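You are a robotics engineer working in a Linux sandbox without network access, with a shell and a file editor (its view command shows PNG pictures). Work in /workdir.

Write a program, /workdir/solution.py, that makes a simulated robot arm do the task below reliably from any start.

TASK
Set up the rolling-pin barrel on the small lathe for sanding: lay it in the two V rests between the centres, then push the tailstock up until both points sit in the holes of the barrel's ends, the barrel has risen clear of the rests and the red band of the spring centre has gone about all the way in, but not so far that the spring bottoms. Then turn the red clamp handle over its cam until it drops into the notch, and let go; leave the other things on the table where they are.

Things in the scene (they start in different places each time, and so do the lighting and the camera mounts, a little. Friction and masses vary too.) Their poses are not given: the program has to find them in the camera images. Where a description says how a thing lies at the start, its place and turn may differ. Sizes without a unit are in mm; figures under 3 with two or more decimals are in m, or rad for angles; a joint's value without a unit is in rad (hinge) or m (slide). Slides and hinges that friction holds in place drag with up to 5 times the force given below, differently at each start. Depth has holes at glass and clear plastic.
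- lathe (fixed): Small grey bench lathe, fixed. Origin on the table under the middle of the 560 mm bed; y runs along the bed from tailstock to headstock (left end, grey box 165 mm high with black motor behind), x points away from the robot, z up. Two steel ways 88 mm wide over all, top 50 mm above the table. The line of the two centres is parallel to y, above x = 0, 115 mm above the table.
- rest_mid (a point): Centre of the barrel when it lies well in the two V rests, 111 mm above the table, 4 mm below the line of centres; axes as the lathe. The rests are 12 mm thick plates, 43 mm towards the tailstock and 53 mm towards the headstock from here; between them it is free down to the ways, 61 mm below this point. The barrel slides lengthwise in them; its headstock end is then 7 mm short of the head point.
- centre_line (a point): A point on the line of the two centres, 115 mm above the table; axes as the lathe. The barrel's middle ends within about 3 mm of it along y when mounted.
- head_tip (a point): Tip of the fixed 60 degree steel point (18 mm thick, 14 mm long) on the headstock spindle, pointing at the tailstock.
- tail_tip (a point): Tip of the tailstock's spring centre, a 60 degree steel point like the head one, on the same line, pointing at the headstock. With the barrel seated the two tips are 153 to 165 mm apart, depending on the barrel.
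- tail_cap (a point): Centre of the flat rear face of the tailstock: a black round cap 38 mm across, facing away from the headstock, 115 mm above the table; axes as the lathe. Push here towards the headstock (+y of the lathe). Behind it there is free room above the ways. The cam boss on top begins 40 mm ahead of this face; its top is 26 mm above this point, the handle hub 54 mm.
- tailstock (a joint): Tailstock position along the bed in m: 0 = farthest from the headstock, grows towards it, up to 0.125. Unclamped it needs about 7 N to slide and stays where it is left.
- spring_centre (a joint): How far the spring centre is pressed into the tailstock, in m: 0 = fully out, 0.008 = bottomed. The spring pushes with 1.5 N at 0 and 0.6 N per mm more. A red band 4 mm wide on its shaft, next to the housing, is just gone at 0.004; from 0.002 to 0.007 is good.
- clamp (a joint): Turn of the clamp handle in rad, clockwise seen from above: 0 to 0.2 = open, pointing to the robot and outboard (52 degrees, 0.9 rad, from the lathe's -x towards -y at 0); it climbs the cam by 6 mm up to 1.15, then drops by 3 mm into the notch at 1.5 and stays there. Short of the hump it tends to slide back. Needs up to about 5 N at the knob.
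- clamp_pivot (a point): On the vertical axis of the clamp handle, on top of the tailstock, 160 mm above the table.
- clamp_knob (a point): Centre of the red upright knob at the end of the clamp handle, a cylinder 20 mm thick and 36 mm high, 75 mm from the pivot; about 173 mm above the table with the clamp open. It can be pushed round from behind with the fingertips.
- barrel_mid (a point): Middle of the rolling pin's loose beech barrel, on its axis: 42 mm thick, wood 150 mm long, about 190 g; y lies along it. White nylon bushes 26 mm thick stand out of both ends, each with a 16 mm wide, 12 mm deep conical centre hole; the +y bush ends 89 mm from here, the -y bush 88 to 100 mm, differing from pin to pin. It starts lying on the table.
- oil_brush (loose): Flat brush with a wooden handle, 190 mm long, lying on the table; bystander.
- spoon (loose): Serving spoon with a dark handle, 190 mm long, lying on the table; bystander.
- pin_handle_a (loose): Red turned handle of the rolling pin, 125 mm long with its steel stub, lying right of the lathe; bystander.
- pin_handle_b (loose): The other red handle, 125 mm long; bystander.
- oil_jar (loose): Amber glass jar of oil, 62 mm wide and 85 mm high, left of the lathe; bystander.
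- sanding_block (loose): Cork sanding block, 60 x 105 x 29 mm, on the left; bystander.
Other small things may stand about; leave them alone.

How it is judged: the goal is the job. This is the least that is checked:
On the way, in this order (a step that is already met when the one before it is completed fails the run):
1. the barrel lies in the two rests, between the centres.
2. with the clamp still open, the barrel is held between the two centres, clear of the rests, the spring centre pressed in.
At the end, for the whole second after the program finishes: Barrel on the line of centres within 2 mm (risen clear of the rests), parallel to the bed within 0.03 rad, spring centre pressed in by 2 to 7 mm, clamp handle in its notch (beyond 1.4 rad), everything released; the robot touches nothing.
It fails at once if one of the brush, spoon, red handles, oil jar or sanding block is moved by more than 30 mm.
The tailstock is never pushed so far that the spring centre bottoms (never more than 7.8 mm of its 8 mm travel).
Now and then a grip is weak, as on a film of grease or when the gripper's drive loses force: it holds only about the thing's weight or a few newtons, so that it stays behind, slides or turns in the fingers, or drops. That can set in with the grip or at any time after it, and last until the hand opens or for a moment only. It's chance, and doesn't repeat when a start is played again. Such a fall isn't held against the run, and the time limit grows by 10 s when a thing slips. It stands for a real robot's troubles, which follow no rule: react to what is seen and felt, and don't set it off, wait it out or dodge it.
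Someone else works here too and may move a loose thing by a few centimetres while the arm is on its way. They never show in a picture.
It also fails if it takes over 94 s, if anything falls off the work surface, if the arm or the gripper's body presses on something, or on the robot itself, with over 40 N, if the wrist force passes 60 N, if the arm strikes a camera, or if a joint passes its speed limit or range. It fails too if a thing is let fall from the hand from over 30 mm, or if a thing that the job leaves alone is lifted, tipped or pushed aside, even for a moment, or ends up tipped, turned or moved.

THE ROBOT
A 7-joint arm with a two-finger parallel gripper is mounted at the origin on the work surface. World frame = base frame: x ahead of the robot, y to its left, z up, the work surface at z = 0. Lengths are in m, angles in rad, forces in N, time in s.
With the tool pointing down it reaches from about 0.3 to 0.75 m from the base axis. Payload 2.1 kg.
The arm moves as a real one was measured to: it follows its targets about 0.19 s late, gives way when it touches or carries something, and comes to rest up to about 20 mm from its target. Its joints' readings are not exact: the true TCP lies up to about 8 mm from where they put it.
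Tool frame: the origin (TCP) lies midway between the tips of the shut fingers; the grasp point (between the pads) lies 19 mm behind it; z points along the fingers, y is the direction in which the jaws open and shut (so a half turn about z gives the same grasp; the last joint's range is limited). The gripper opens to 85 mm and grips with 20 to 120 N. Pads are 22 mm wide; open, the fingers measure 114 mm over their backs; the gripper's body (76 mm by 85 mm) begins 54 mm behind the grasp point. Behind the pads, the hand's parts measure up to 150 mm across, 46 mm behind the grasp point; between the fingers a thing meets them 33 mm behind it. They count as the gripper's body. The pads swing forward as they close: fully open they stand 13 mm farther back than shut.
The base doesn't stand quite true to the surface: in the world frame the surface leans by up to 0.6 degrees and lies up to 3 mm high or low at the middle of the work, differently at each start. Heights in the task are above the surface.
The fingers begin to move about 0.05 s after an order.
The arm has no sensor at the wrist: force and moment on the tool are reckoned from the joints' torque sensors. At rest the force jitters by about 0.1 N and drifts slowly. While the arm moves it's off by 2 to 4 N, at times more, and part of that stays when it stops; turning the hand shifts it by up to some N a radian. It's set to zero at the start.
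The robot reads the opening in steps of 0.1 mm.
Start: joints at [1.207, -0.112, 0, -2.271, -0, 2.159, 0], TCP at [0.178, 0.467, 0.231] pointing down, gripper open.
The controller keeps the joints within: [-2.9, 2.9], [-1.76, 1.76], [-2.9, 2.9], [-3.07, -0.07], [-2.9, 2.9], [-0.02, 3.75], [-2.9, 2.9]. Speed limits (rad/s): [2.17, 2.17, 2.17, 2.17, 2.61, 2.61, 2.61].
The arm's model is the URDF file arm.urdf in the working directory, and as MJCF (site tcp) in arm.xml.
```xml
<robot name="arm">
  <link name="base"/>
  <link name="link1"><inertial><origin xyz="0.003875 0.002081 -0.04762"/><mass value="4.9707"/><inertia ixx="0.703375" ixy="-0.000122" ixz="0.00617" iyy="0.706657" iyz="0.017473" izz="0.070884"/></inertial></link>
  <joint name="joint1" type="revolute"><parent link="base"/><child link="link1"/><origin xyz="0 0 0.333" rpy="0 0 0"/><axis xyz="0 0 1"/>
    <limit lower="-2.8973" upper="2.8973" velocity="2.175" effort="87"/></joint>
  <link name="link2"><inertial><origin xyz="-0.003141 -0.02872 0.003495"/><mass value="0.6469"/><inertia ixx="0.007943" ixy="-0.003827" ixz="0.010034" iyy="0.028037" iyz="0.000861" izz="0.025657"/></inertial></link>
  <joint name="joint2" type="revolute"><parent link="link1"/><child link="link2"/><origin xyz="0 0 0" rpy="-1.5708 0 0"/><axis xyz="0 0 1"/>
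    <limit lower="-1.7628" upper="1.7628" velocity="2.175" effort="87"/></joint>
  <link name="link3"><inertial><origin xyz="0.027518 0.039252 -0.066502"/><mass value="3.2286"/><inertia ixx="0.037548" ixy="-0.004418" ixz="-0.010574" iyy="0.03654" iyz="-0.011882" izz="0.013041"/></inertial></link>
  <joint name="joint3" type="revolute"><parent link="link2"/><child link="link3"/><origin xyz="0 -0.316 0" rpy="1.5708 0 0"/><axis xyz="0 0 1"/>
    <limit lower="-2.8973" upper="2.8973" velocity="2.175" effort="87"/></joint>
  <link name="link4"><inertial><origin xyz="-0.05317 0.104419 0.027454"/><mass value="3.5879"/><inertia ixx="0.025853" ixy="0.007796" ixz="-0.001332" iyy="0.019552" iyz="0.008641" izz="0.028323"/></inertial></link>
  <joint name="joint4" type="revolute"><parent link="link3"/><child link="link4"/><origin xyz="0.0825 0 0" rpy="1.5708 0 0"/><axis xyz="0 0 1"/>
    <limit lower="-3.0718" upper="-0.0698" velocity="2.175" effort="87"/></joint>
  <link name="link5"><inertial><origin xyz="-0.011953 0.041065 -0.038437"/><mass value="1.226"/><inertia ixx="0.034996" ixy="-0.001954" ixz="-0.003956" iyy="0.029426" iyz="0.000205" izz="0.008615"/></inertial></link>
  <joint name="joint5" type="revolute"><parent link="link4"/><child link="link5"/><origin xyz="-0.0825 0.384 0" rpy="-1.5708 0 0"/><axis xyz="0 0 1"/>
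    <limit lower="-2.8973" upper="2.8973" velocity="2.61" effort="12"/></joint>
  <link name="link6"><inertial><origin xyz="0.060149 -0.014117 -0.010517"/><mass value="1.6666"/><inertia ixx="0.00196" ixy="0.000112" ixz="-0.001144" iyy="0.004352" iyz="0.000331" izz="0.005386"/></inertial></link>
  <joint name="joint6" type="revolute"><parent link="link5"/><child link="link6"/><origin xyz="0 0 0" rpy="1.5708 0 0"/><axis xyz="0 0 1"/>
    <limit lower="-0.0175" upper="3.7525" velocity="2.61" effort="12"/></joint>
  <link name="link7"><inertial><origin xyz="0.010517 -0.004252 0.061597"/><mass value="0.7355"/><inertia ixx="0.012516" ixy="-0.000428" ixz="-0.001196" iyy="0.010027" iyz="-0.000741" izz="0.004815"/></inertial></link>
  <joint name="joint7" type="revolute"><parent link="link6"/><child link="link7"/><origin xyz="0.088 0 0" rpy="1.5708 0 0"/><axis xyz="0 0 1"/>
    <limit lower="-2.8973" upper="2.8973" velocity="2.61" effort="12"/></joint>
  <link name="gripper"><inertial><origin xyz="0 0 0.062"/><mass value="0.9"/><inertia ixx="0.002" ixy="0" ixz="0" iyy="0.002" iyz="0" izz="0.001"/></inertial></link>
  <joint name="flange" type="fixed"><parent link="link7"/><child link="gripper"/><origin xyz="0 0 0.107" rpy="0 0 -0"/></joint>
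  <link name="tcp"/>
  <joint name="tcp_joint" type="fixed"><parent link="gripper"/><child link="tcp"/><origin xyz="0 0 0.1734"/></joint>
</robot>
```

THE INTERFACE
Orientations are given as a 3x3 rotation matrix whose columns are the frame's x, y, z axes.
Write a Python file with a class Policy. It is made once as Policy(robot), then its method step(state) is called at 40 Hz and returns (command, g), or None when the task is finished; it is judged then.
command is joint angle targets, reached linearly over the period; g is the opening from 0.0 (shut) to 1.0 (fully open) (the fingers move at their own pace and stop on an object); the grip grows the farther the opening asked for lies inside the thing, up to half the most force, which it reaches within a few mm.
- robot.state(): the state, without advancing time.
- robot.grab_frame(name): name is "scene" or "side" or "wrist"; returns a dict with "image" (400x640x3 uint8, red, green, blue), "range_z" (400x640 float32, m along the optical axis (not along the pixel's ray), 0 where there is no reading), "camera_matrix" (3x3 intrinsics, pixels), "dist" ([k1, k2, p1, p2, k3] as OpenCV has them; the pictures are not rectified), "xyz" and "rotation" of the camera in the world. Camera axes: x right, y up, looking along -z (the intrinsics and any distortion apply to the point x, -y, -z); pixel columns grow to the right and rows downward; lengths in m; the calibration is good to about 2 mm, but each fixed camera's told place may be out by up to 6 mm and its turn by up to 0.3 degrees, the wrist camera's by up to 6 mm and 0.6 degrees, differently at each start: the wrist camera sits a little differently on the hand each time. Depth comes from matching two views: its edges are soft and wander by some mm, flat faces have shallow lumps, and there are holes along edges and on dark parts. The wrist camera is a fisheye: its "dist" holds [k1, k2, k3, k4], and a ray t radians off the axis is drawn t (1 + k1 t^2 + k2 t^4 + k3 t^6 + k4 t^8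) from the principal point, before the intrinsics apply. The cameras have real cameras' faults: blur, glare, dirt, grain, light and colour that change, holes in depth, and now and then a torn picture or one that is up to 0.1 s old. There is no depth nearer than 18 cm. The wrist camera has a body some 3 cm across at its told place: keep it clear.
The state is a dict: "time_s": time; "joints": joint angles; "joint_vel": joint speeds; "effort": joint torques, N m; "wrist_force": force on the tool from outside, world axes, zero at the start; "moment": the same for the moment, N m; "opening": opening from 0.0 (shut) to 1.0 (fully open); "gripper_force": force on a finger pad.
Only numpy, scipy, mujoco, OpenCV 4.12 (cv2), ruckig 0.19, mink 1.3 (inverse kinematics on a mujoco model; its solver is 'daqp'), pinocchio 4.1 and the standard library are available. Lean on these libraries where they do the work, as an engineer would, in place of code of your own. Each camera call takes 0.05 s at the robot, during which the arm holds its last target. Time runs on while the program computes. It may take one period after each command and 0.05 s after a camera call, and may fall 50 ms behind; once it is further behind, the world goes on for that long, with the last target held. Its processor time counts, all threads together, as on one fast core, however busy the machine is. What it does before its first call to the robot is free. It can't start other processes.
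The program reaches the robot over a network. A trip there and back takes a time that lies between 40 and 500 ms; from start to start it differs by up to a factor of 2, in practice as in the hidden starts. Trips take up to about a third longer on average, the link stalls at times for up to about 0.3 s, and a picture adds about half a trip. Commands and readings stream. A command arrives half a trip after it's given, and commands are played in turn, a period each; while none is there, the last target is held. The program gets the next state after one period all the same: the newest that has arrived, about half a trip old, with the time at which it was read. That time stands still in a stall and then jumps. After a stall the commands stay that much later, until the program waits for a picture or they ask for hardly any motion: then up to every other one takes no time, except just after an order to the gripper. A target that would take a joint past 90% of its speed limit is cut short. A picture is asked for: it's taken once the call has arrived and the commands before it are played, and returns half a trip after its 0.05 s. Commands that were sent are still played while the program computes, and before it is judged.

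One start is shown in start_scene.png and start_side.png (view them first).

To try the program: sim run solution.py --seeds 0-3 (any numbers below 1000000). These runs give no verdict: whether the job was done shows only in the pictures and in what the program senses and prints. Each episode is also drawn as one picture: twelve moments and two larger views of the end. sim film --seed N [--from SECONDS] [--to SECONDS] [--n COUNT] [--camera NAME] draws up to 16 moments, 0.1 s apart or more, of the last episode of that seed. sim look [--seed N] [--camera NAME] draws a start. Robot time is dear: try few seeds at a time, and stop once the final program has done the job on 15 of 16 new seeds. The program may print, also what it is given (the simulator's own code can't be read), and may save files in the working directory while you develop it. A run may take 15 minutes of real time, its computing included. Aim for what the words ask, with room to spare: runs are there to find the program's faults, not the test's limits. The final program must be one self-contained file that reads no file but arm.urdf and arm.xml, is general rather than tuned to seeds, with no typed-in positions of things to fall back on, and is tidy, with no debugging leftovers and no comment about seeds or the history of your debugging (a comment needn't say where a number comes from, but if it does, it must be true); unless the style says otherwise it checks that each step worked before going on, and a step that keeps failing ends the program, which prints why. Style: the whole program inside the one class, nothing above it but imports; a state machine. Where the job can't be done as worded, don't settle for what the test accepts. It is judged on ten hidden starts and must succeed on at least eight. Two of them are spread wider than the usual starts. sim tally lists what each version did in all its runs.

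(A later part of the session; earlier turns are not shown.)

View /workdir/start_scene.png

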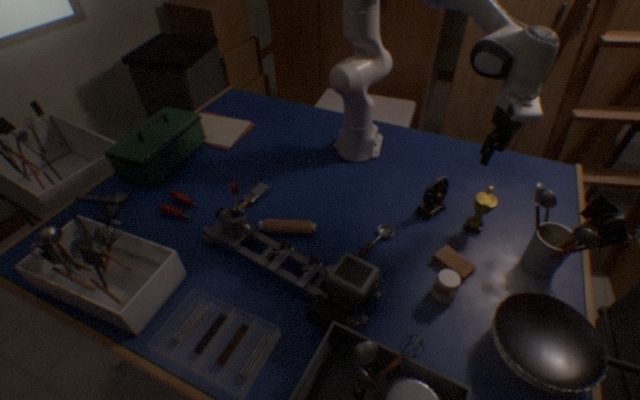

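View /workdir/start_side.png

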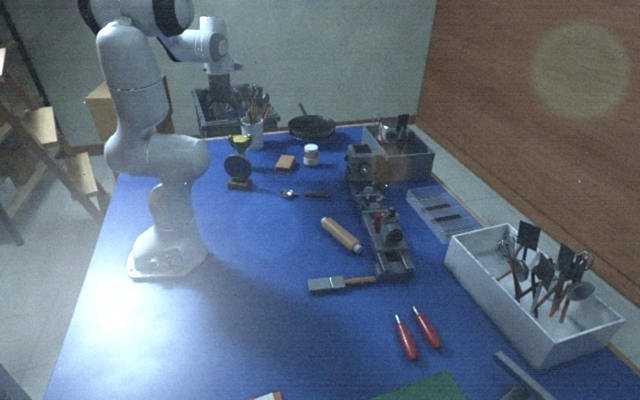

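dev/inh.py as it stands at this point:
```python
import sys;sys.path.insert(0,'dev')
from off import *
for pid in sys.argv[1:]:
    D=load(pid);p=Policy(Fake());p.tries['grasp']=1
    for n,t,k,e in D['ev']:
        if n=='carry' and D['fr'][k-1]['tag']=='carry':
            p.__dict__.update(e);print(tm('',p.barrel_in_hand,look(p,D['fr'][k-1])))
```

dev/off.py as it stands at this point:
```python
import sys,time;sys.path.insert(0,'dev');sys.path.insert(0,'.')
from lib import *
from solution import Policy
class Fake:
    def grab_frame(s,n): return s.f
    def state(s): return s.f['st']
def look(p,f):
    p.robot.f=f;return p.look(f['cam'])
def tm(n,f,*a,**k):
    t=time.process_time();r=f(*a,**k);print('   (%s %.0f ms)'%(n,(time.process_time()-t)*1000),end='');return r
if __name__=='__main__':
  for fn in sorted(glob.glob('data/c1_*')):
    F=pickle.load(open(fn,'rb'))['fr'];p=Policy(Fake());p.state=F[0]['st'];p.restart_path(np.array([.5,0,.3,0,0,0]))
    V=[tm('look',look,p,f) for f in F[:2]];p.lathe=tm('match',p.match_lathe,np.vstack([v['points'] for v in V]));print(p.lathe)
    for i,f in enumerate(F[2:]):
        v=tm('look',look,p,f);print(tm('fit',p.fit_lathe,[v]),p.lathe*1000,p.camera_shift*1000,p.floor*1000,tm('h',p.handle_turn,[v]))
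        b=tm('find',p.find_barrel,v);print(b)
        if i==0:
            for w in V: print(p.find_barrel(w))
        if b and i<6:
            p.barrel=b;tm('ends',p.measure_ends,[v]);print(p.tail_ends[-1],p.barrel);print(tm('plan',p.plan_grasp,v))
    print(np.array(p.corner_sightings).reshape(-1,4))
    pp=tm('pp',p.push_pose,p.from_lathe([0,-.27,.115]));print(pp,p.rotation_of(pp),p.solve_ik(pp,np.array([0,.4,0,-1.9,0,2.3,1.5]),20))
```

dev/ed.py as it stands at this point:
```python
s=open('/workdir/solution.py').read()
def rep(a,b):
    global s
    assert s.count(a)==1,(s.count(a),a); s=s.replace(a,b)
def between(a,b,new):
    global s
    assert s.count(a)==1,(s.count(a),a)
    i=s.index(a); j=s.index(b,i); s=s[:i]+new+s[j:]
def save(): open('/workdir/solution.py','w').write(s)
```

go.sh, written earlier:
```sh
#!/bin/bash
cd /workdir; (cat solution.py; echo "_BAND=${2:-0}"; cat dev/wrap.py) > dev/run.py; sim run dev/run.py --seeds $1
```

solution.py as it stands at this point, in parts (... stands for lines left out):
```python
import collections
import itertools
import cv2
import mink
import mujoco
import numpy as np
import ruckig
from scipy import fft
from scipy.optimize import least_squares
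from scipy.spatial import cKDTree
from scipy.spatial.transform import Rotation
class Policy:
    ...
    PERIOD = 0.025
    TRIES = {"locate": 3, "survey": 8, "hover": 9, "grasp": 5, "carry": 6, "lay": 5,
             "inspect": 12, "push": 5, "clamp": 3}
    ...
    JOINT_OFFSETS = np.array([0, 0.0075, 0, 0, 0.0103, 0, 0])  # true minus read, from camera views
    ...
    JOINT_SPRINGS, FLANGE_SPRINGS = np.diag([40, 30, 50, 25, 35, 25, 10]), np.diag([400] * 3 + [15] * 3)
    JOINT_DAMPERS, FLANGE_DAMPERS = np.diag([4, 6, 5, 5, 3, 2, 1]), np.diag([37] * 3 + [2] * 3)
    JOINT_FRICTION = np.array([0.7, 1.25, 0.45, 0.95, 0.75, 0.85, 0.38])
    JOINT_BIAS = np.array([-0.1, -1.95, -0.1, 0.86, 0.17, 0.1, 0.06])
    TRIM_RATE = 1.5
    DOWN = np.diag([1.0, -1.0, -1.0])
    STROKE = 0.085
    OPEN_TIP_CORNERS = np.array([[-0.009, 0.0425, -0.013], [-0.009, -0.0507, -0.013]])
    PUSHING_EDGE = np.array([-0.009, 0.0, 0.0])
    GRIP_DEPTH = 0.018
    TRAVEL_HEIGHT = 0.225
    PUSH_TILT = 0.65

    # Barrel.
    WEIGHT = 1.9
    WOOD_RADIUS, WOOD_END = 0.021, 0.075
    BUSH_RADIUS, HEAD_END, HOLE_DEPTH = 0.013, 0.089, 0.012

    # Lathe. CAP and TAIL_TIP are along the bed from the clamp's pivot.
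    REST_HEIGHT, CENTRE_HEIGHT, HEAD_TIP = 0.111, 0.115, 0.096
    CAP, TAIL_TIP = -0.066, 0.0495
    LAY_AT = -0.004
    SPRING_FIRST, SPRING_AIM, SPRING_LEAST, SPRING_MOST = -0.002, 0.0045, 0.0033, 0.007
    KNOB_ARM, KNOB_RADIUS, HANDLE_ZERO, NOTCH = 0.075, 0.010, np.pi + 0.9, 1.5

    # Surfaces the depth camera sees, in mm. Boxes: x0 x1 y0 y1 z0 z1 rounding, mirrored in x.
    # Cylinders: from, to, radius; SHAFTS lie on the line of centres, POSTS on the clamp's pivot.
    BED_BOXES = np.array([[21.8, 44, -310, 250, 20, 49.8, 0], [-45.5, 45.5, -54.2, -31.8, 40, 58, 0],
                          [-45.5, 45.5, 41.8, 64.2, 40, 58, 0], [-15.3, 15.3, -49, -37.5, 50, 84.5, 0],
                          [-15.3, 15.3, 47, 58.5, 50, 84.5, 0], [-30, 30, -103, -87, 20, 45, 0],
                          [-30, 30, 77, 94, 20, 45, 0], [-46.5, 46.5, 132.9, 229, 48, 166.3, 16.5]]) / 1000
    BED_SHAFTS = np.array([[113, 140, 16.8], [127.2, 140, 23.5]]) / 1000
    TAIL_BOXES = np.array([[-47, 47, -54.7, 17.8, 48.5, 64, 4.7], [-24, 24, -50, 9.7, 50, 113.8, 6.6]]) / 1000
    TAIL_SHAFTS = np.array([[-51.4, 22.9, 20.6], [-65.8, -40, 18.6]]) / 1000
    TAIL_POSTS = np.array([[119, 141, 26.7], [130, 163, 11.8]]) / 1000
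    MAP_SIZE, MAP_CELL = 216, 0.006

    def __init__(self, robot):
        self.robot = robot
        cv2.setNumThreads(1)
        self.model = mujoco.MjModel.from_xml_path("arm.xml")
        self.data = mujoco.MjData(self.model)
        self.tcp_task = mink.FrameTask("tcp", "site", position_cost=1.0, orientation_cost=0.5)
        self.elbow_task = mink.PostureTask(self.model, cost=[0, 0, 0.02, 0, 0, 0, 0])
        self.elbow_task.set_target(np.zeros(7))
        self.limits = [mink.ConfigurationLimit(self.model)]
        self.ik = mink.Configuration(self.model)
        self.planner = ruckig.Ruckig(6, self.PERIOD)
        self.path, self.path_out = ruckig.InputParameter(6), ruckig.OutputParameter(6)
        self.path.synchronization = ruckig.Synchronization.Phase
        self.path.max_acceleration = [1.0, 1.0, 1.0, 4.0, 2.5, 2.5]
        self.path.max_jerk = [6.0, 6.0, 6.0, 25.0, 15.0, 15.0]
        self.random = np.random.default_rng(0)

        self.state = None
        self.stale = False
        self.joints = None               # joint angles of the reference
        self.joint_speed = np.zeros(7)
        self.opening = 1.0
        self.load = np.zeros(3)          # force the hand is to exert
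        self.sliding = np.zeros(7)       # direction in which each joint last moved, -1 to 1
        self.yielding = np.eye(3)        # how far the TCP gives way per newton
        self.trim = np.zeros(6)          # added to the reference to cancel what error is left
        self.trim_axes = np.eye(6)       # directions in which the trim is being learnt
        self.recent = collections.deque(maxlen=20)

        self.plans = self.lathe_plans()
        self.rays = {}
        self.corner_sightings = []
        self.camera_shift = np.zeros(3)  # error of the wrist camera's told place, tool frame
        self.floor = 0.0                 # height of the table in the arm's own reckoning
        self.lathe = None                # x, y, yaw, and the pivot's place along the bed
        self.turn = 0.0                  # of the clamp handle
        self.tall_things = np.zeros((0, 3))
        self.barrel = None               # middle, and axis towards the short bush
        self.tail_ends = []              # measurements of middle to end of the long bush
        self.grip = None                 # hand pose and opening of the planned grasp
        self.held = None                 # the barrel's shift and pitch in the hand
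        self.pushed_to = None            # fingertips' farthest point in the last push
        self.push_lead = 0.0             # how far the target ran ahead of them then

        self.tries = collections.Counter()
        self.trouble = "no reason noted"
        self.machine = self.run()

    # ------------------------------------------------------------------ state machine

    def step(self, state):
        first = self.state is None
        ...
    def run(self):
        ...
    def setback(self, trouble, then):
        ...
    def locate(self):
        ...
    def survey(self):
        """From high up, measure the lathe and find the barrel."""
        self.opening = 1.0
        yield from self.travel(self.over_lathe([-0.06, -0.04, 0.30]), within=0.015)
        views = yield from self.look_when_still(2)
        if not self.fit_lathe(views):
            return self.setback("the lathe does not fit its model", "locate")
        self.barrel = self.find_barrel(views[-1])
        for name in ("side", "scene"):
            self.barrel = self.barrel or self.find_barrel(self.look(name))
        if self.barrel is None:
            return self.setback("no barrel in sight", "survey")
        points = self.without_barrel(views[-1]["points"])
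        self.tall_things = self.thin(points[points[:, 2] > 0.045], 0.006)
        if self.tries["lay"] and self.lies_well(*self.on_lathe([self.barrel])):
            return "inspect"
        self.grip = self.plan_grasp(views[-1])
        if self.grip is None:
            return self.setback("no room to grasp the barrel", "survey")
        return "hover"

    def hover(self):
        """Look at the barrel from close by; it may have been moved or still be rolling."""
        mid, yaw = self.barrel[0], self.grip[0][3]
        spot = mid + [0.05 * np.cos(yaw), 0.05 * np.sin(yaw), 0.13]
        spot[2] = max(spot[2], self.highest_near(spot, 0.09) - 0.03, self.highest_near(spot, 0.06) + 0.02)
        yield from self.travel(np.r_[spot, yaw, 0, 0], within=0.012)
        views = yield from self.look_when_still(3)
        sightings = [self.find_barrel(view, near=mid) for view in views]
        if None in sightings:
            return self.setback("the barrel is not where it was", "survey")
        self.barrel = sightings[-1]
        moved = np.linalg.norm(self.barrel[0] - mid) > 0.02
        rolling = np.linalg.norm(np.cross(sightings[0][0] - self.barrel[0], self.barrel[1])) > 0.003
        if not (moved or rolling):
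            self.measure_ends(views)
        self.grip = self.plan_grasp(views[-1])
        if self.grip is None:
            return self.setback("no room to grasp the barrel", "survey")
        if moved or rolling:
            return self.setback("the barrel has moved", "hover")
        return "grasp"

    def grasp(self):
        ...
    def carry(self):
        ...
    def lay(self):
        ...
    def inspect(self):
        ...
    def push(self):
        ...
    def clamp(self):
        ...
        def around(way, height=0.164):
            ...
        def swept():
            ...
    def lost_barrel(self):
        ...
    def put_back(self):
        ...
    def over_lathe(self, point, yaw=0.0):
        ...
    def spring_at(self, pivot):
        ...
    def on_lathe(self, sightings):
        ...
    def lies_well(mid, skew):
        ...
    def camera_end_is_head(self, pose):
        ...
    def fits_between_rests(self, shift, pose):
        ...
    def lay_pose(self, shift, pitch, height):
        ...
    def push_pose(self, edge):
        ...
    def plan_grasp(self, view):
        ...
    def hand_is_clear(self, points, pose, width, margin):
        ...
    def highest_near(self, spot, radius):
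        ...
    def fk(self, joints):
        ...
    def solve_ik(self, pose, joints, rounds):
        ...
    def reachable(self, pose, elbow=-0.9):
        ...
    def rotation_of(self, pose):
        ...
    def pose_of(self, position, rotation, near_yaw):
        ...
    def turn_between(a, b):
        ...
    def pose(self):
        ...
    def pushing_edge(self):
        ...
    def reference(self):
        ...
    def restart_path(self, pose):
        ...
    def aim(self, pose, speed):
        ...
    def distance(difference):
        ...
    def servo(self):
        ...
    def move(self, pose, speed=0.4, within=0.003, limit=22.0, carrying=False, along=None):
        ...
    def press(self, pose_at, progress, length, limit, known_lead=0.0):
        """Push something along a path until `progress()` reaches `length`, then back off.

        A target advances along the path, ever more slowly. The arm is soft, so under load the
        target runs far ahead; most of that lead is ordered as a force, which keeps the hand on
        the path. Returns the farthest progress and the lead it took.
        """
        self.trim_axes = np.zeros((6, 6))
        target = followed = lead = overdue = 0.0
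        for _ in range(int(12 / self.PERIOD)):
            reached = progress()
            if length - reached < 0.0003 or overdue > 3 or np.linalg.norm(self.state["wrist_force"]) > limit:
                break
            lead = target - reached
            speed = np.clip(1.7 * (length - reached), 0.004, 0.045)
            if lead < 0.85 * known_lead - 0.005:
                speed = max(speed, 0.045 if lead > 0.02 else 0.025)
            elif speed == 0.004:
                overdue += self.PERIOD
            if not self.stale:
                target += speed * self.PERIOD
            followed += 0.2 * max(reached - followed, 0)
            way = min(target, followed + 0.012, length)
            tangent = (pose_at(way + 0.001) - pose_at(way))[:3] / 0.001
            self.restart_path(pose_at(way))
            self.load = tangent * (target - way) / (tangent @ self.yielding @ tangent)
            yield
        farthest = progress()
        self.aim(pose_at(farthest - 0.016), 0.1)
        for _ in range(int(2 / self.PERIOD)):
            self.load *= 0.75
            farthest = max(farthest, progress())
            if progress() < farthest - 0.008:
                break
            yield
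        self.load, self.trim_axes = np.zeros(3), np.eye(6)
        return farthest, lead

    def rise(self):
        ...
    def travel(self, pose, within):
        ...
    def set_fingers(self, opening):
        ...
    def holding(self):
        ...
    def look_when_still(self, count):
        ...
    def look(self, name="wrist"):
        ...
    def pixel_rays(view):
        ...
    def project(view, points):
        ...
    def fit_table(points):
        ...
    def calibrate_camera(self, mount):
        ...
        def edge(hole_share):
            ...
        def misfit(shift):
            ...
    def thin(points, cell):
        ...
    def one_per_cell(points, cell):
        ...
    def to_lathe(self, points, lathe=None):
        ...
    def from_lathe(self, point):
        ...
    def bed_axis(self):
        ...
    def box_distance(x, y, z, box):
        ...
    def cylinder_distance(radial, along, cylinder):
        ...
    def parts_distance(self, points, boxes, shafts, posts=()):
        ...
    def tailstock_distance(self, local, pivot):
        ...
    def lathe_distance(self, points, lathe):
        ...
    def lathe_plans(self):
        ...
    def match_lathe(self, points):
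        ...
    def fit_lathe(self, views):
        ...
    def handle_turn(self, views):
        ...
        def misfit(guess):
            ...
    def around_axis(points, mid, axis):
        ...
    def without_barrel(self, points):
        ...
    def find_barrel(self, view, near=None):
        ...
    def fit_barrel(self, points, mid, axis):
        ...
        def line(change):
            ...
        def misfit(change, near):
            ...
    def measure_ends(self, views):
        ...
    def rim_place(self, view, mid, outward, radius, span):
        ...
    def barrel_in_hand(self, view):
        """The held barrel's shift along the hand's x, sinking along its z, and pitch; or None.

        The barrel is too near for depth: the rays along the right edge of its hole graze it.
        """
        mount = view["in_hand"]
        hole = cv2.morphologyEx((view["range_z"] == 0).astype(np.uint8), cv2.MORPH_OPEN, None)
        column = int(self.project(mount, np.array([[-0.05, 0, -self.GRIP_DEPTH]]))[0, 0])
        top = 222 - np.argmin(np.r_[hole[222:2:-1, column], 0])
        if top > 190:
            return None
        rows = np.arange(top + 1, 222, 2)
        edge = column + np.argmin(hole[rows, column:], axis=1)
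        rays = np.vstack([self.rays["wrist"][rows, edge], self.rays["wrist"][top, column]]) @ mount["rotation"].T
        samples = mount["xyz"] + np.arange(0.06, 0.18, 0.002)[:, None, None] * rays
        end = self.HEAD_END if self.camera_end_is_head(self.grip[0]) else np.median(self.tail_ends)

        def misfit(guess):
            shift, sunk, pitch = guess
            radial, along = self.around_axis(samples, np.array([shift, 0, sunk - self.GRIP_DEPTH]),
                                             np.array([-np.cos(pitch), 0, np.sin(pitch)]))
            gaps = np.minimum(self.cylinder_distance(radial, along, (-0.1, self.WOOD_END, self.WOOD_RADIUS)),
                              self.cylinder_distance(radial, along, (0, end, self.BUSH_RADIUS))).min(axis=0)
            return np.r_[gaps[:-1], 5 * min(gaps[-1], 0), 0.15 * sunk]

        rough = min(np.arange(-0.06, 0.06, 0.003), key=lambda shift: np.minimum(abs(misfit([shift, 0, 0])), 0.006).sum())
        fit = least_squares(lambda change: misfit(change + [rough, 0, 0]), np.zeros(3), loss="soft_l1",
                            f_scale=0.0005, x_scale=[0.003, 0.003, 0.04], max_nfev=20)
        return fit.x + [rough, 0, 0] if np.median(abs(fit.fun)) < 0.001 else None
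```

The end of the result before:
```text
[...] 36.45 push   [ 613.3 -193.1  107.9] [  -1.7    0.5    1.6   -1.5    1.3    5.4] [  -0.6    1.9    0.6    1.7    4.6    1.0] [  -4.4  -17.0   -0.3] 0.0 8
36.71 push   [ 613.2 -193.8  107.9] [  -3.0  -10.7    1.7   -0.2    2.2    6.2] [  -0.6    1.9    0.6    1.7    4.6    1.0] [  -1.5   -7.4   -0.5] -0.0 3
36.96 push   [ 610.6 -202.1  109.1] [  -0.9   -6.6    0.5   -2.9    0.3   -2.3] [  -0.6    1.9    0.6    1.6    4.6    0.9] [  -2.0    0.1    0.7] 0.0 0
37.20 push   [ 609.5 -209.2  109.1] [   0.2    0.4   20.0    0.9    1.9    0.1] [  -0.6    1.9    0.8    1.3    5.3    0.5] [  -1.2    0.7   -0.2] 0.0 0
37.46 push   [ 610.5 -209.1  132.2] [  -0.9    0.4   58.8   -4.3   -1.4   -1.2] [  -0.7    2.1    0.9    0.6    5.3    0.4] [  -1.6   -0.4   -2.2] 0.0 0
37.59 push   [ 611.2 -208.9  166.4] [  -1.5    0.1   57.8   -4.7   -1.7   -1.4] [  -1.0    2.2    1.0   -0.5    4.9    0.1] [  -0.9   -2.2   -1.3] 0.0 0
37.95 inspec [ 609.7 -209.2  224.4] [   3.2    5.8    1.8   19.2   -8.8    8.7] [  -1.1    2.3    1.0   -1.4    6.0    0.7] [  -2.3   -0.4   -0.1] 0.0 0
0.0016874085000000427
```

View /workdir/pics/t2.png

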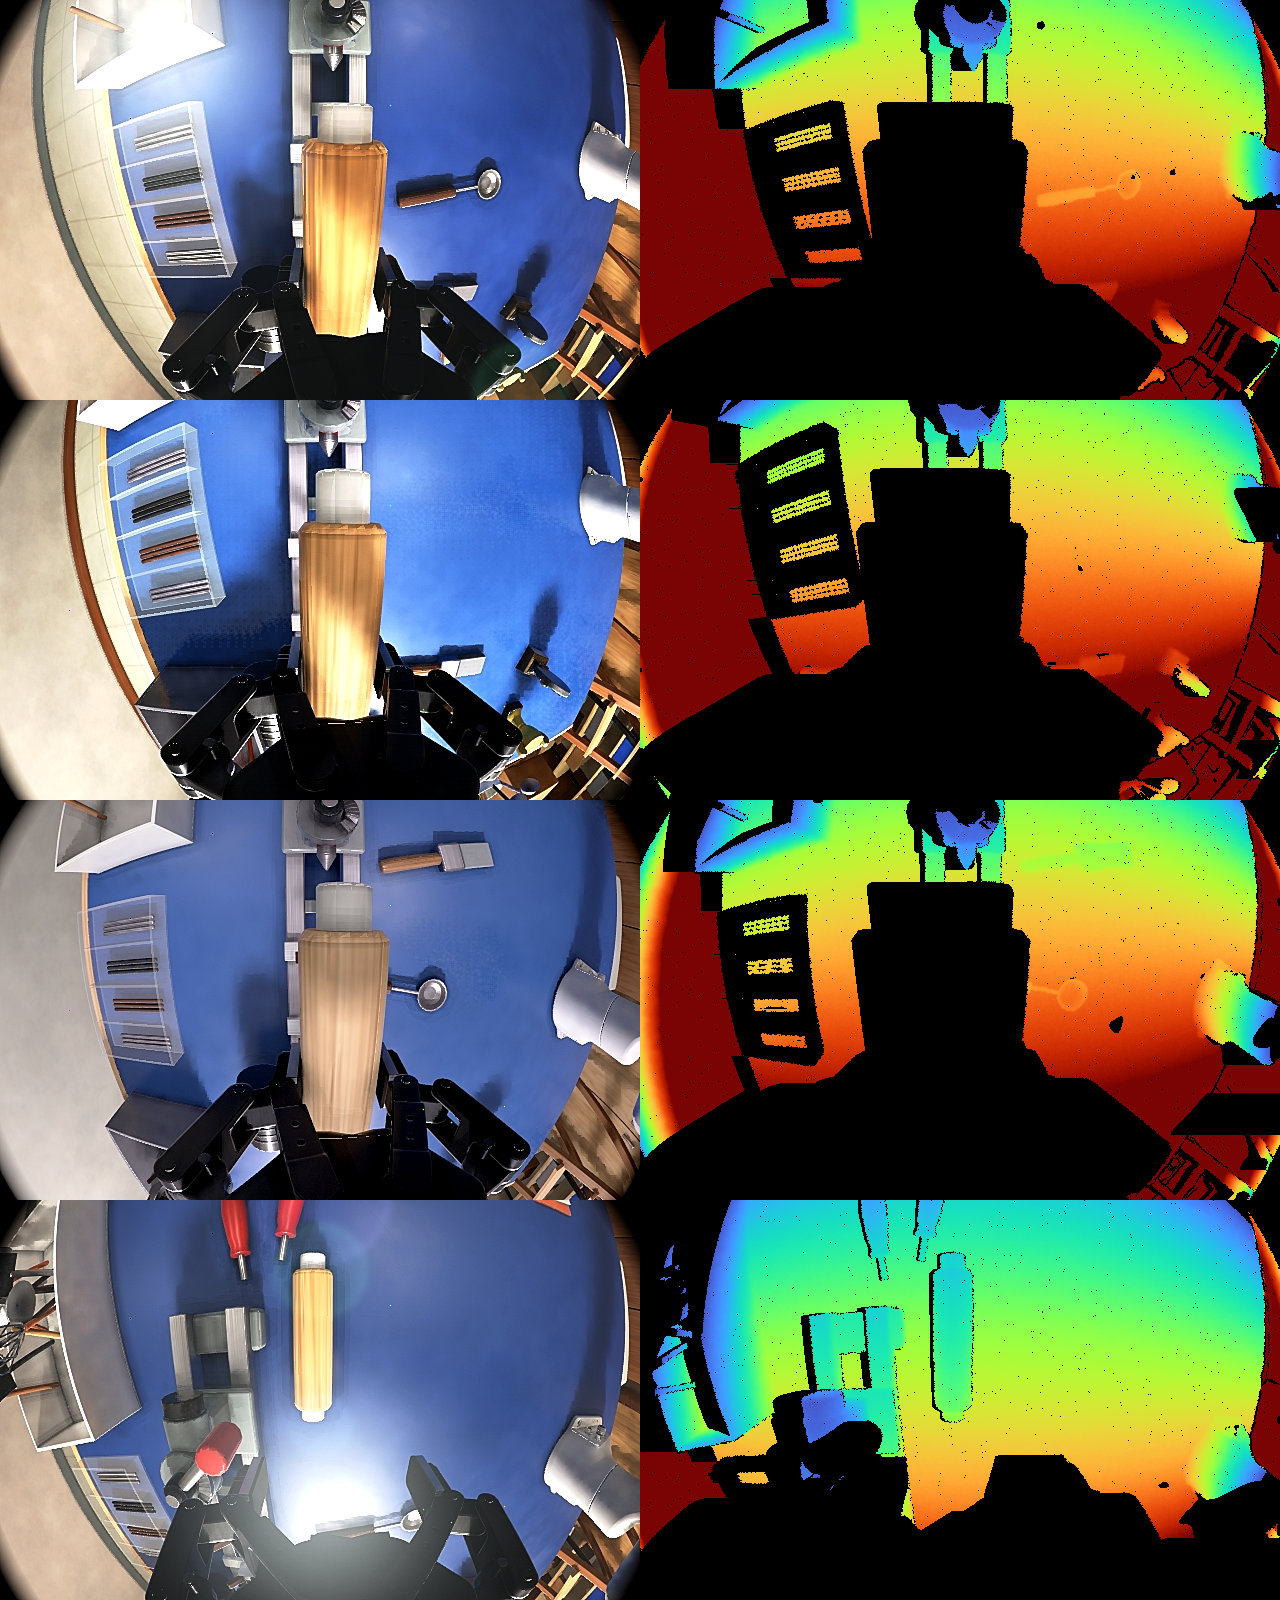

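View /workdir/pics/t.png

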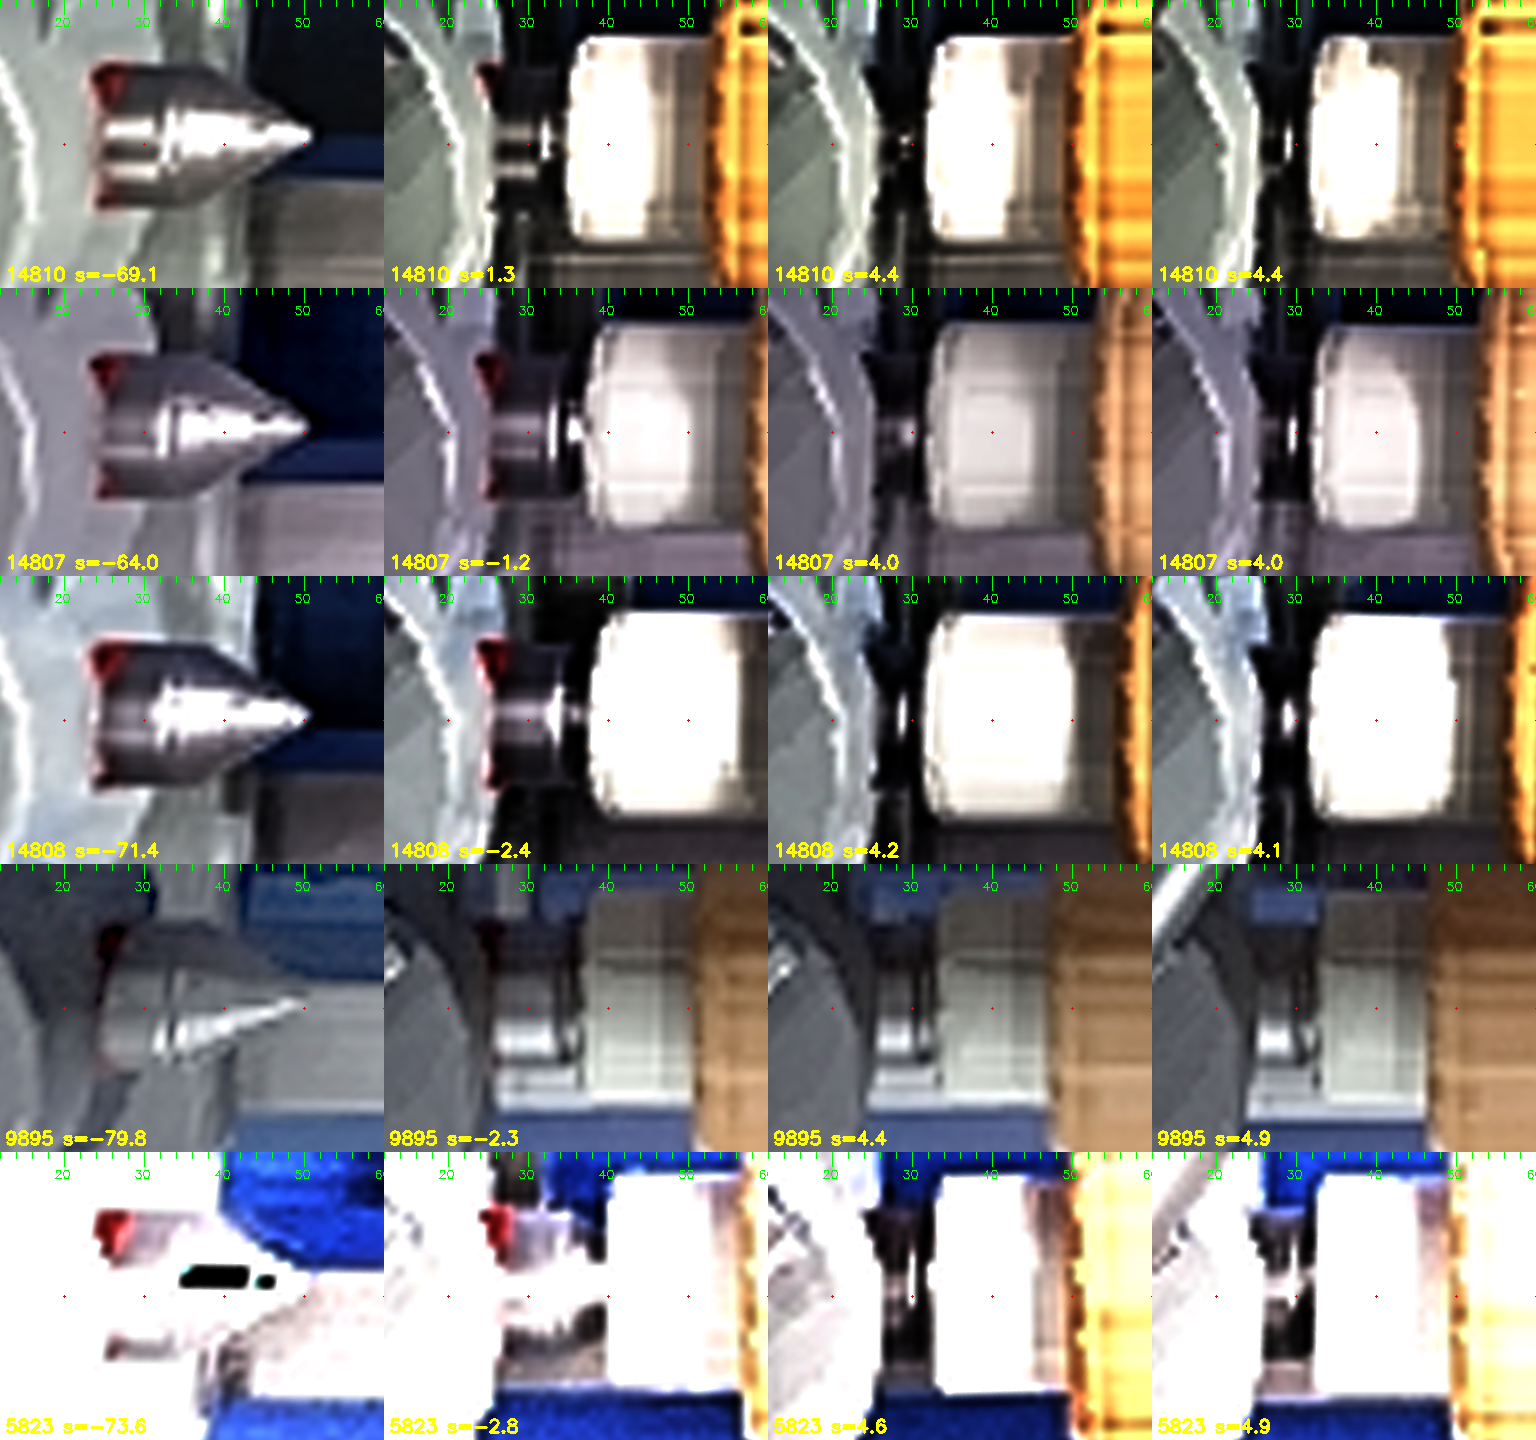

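```bash
cd /workdir; export OMP_NUM_THREADS=1; python dev/inh.py 14810 14808 14807 9895; cat > dev/dbg.py <<'E'
import sys;sys.path.insert(0,'dev')
from off import *
import solution
ls=solution.least_squares
def spy(f,x,**k):
    r=ls(f,x,**k);print(r.x,r.cost,r.nfev,(r.fun*1000).round(1));print([ (s,round(float(np.minimum(abs(f(np.array([s/1000,0,0]))),.006).sum()*1000))) for s in range(-12,13,3)]);return r
for pid in sys.argv[1:]:
    D=load(pid);p=Policy(Fake());p.tries['grasp']=1
    for n,t,k,e in D['ev']:
        if n=='carry':
            p.__dict__.update(e);v=look(p,D['fr'][k-1]);solution.least_squares=spy;print(p.barrel_in_hand(v),p.camera_end_is_head(p.grip[0]),p.barrel,p.grip);solution.least_squares=ls
E
python dev/dbg.py 14810 14808
```

```text
   ( 72 ms)[-0.0083  0.001   0.0532]
   ( 55 ms)[-0.0074 -0.0009  0.0345]
   ( 24 ms)[-0.0002 -0.0013  0.0328]
   ( 30 ms)[-0.0039 -0.0025  0.0344]
[-0.0053  0.001   0.0532] 9.012638150196915e-05 20 [13.5 12.7 11.8 10.8 10.   9.1  8.2  7.3  6.4  5.6  4.7  3.7  2.8  2.   1.2  0.2 -0.4 -1.3 -2.  -2.9 -3.6 -4.6 -5.3 -6.3 -7.1 -3.7  0.1  0.6  0.6  0.6  0.6
  0.6  0.6  0.6  0.4 -0.4 -1.3 -2.3 -3.3 -4.4 -5.3 -6.3 -7.1 -7.2 -3.3 -1.8 -1.3 -0.8 -0.3  0.2  0.3 -0.2 -0.2 -0.1 -0.1 -0.   0.   0.1  0.1 -0.3 -0.3 -0.2
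 -0.2 -0.1 -0.   0.  -0.4 -0.4 -0.3 -0.2 -0.1 -0.1 -0.5 -0.4 -0.4 -0.3  0.3 -0.1 -0.6 -0.5 -0.4 -0.3 -0.2 -0.7 -0.6  0.   0.1]
[(-12, 240), (-9, 225), (-6, 209), (-3, 194), (0, 185), (3, 190), (6, 207), (9, 237), (12, 267)]
[-0.0083  0.001   0.0532] False (array([ 0.4927, -0.2744,  0.0205]), array([0.146 , 0.9893, 0.0023])) (array([ 0.495 , -0.2747,  0.0057,  1.4241, -0.0197, -0.1487]), 0.058)
[-0.0014 -0.0009  0.0345] 3.051819197027629e-05 20 [ 7.8  7.   6.   5.1  4.2  3.3  2.3  1.4  0.8 -0.2 -0.7 -1.8 -2.3 -3.3 -2.  -1.1 -0.1 -0.1 -0.1 -0.1 -0.1 -0.2  0.3  0.3 -0.2 -0.1 -0.1 -0.1 -0.1 -0.1 -0.1
 -0.1 -0.1 -0.1 -0.1 -0.1 -1.  -1.8 -2.7 -3.6 -4.5 -2.7 -1.7 -1.2 -0.2 -0.2  0.8  0.8  0.4 -0.1 -0.   0.   0.   0.1  0.1  0.2  0.2  0.3  0.3 -0.1 -0.1 -0.
  0.   0.1  0.1  0.2  0.2 -0.2 -0.1 -0.1 -0.   0.1  0.1  0.2  0.2 -0.2 -0.1 -0.   0.   0.1  0.2 -0.2 -0.2 -0.1  0.   0.1 -0.3 -0.2 -0.2 -0.1  0.  -0.1]
[(-12, 184), (-9, 142), (-6, 112), (-3, 92), (0, 84), (3, 88), (6, 110), (9, 143), (12, 179)]
[-0.0074 -0.0009  0.0345] False (array([0.4565, 0.0797, 0.0207]), array([ 0.9894,  0.1454, -0.0003])) (array([ 0.4565,  0.0797,  0.0027,  0.1459, -0.    ,  0.0003]), 0.085)
```

```bash
cd /workdir; export OMP_NUM_THREADS=1; python - <<'E'
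import sys;sys.path.insert(0,'dev')
from ed import *
rep("cv2.MORPH_OPEN, None)","cv2.MORPH_OPEN, np.ones((3, 61)))")
rep('''np.zeros(3), loss="soft_l1",''','''np.zeros(3), loss="cauchy",''')
rep("f_scale=0.0005, x_scale=[0.003","f_scale=0.001, x_scale=[0.003")
rep("-0.002, 0.0045, 0.0033","-0.004, 0.0045, 0.0033")
rep("(length - reached), 0.004, 0.045)","(length - reached), self.CREEP, 0.045)")
rep("elif speed == 0.004:","elif speed <= self.CREEP:")
rep("    PUSH_TILT = 0.65\n","    PUSH_TILT = 0.65\n    CREEP = 0.006\n")
rep("""        yield from self.travel(self.over_lathe([-0.06, -0.04, 0.30]), within=0.015)
""","""        spot = self.SURVEY_SPOTS[self.fruitless_searches % len(self.SURVEY_SPOTS)]
        yield from self.travel(self.over_lathe(spot), within=0.015)
""")
rep("""            return self.setback("no barrel in sight", "survey")
""","""            self.fruitless_searches += 1
            return self.setback("no barrel in sight", "survey")
""")
rep("""            return self.setback("no room to grasp the barrel", "survey")
        return "hover\"""","""            self.fruitless_searches += 1
            return self.setback("no room to grasp the barrel", "survey")
        return "hover\"""")
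rep("""    MAP_SIZE, MAP_CELL = 216, 0.006
""","""    MAP_SIZE, MAP_CELL = 216, 0.006
    SURVEY_SPOTS = [[-0.06, -0.04, 0.30], [0.04, -0.12, 0.28], [-0.06, 0.1, 0.30], [-0.12, -0.18, 0.30]]
""")
rep("""        self.tries = collections.Counter()
""","""        self.tries = collections.Counter()
        self.fruitless_searches = 0
""")
save()
E
python dev/inh.py 14810 14808 14807 9895 5822 5823; dev/go.sh 5-6 & sleep 1; wait; dev/go.sh 10-11
```

```text
   ( 40 ms)[ 0.0006  0.0039 -0.0009]
   ( 48 ms)[-0.0029 -0.0011  0.0357]
   ( 42 ms)[-0.0002 -0.0014  0.0343]
   ( 27 ms)[-0.0037 -0.0021  0.0244]
   ( 83 ms)[-0.0015 -0.0011  0.0278]
   ( 86 ms)[-0.0017 -0.0009  0.0435]
   ( 37 ms)[-0.0016 -0.0016  0.0487]
   ( 43 ms)[-0.0023 -0.0021  0.0475]
   ( 36 ms)[-0.0018 -0.0015  0.051 ]
   ( 26 ms)[ 0.001  -0.0042  0.0436]
   ( 38 ms)[ 0.0022 -0.0023  0.038 ]
seed 5: ran (47.52 s, 0.8 s of it while the program computed)
  peaks (forces smoothed over 0.04 s; joint_speed as a share of its limit): {'wrist_N': 16.17, 'joint_speed': 0.61}
  printed:
    [0.0] locate [0.0] survey lathe [ 0.6345  0.1158 -0.0648 -0.1915] cam [ 5.1075  3.3295 -0.8096] floor -1.5 (array([ 0.5007, -0.2871,  0.0213]), array([-0.993 , -0.1184,  0.0031]))
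    [2.4] hover [90.6] (array([ 0.5006, -0.2847,  0.0025,  0.1265,  0.0001, -0.0005]), 0.085)
    [5.1] grasp [9.0] carry [-0.0017  0.001  -0.0089]
    [11.9] lay [14.9] inspect 16.7 s: barrel at [  0.2  -8.  110.3] mm, skew 0.001, spring -82.7 mm, clamp 0.04
    [16.7] push lead 37.0
    [24.6] inspect 26.4 s: barrel at [  0.1  18.1 112.7] mm, skew 0.018, spring -5.9 mm, clamp 0.04
    [26.4] push lead 44.6
    [34.9] inspect 36.8 s: barrel at [  0.2  17.5 114.4] mm, skew 0.001, spring 4.1 mm, clamp 0.04
    [36.8] clamp [44.4] inspect 45.6 s: barrel at [  0.2  18.1 114.4] mm, skew 0.002, spring 4.3 mm, clamp 1.50
    The barrel is mounted and the tailstock clamped.
    pid 19915
seed 6: ran (46.88 s, 0.81 s of it while the program computed)
  peaks (forces smoothed over 0.04 s; joint_speed as a share of its limit): {'wrist_N': 15.66, 'joint_speed': 0.6}
  printed:
    [0.0] locate [0.0] survey lathe [ 0.5779  0.1678 -0.0307 -0.1779] cam [0.5159 3.3365 5.64  ] floor 2.1 (array([ 0.4609, -0.2358,  0.0206]), array([ 0.8561, -0.5166, -0.0105]))
    [2.4] hover [93.6] (array([ 0.4578, -0.2365,  0.0024, -0.5515, -0.0001, -0.0002]), 0.085)
    [5.2] grasp [9.1] carry [-0.0009  0.0024  0.1112]
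    [12.1] lay [15.5] inspect 17.3 s: barrel at [ -0.1  -5.1 110.2] mm, skew 0.001, spring -65.8 mm, clamp 0.10
    [17.3] push lead 40.7
    [24.7] inspect 26.6 s: barrel at [  0.2  18.4 114. ] mm, skew 0.002, spring -0.2 mm, clamp 0.09
    [26.6] push lead 41.6
    [34.8] inspect 36.6 s: barrel at [ -0.   18.1 114.2] mm, skew 0.001, spring 4.3 mm, clamp 0.09
    [36.6] clamp [43.8] inspect 45.0 s: barrel at [ -0.   18.4 114.2] mm, skew 0.002, spring 4.2 mm, clamp 1.51
    The barrel is mounted and the tailstock clamped.
    pid 19916
seed 5 drawn, picture: /workdir/pics/film_13_5.png
seed 6 drawn, picture: /workdir/pics/film_13_6.png
2 run
seed 10: ran (48.22 s, 1.19 s of it while the program computed)
  peaks (forces smoothed over 0.04 s; joint_speed as a share of its limit): {'wrist_N': 10.89, 'joint_speed': 0.62}
  printed:
    [0.0] locate [0.0] survey lathe [ 0.6439  0.0686 -0.0989 -0.1953] cam [-3.024  -2.0233 -1.1459] floor 2.4 (array([ 0.4285, -0.2964,  0.0204]), array([0.2283, 0.9736, 0.002 ]))
    [2.5] hover [88.] (array([ 0.4233, -0.3002,  0.0023,  1.3458,  0.0002, -0.0001]), 0.085)
    [5.8] grasp [10.2] carry [0.0002 0.0017 0.0032]
    [13.3] lay [16.6] inspect 18.3 s: barrel at [ -0.2  -5.4 109.6] mm, skew 0.001, spring -89.0 mm, clamp 0.05
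    [18.3] push lead 23.2
    [25.9] inspect 27.9 s: barrel at [ -0.2  19.3 112.1] mm, skew 0.018, spring -4.0 mm, clamp 0.03
    [27.9] push lead 30.1
    [36.2] inspect 38.0 s: barrel at [ -0.1  19.2 113.6] mm, skew 0.003, spring 4.2 mm, clamp 0.03
    [38.0] clamp [45.1] inspect 46.3 s: barrel at [ -0.2  18.2 113.6] mm, skew 0.002, spring 4.3 mm, clamp 1.50
    The barrel is mounted and the tailstock clamped.
    pid 23275
seed 11: stopped at 8.15 s: the arm or the gripper's body pressed on something with over 40 N (gripper body on lathe_c7) (8.15 s, 0.28 s of it while the program computed)
  peaks (forces smoothed over 0.04 s; joint_speed as a share of its limit): {'wrist_N': 46.83, 'joint_speed': 0.55}
  printed:
    [0.0] locate [0.0] survey lathe [ 0.5235 -0.0195 -0.1363 -0.1914] cam [-3.6639  3.235   0.7491] floor -4.2 (array([0.5325, 0.287 , 0.0186]), array([-0.936 , -0.3516,  0.0149]))
    [2.6] hover [94.8] (array([ 0.5367,  0.2907,  0.0025,  0.336 ,  0.0005, -0.0014]), 0.085)
    [6.1] grasp 
seed 10 drawn, picture: /workdir/pics/film_15_10.png
seed 11 drawn, picture: /workdir/pics/film_15_11.png
2 run
```

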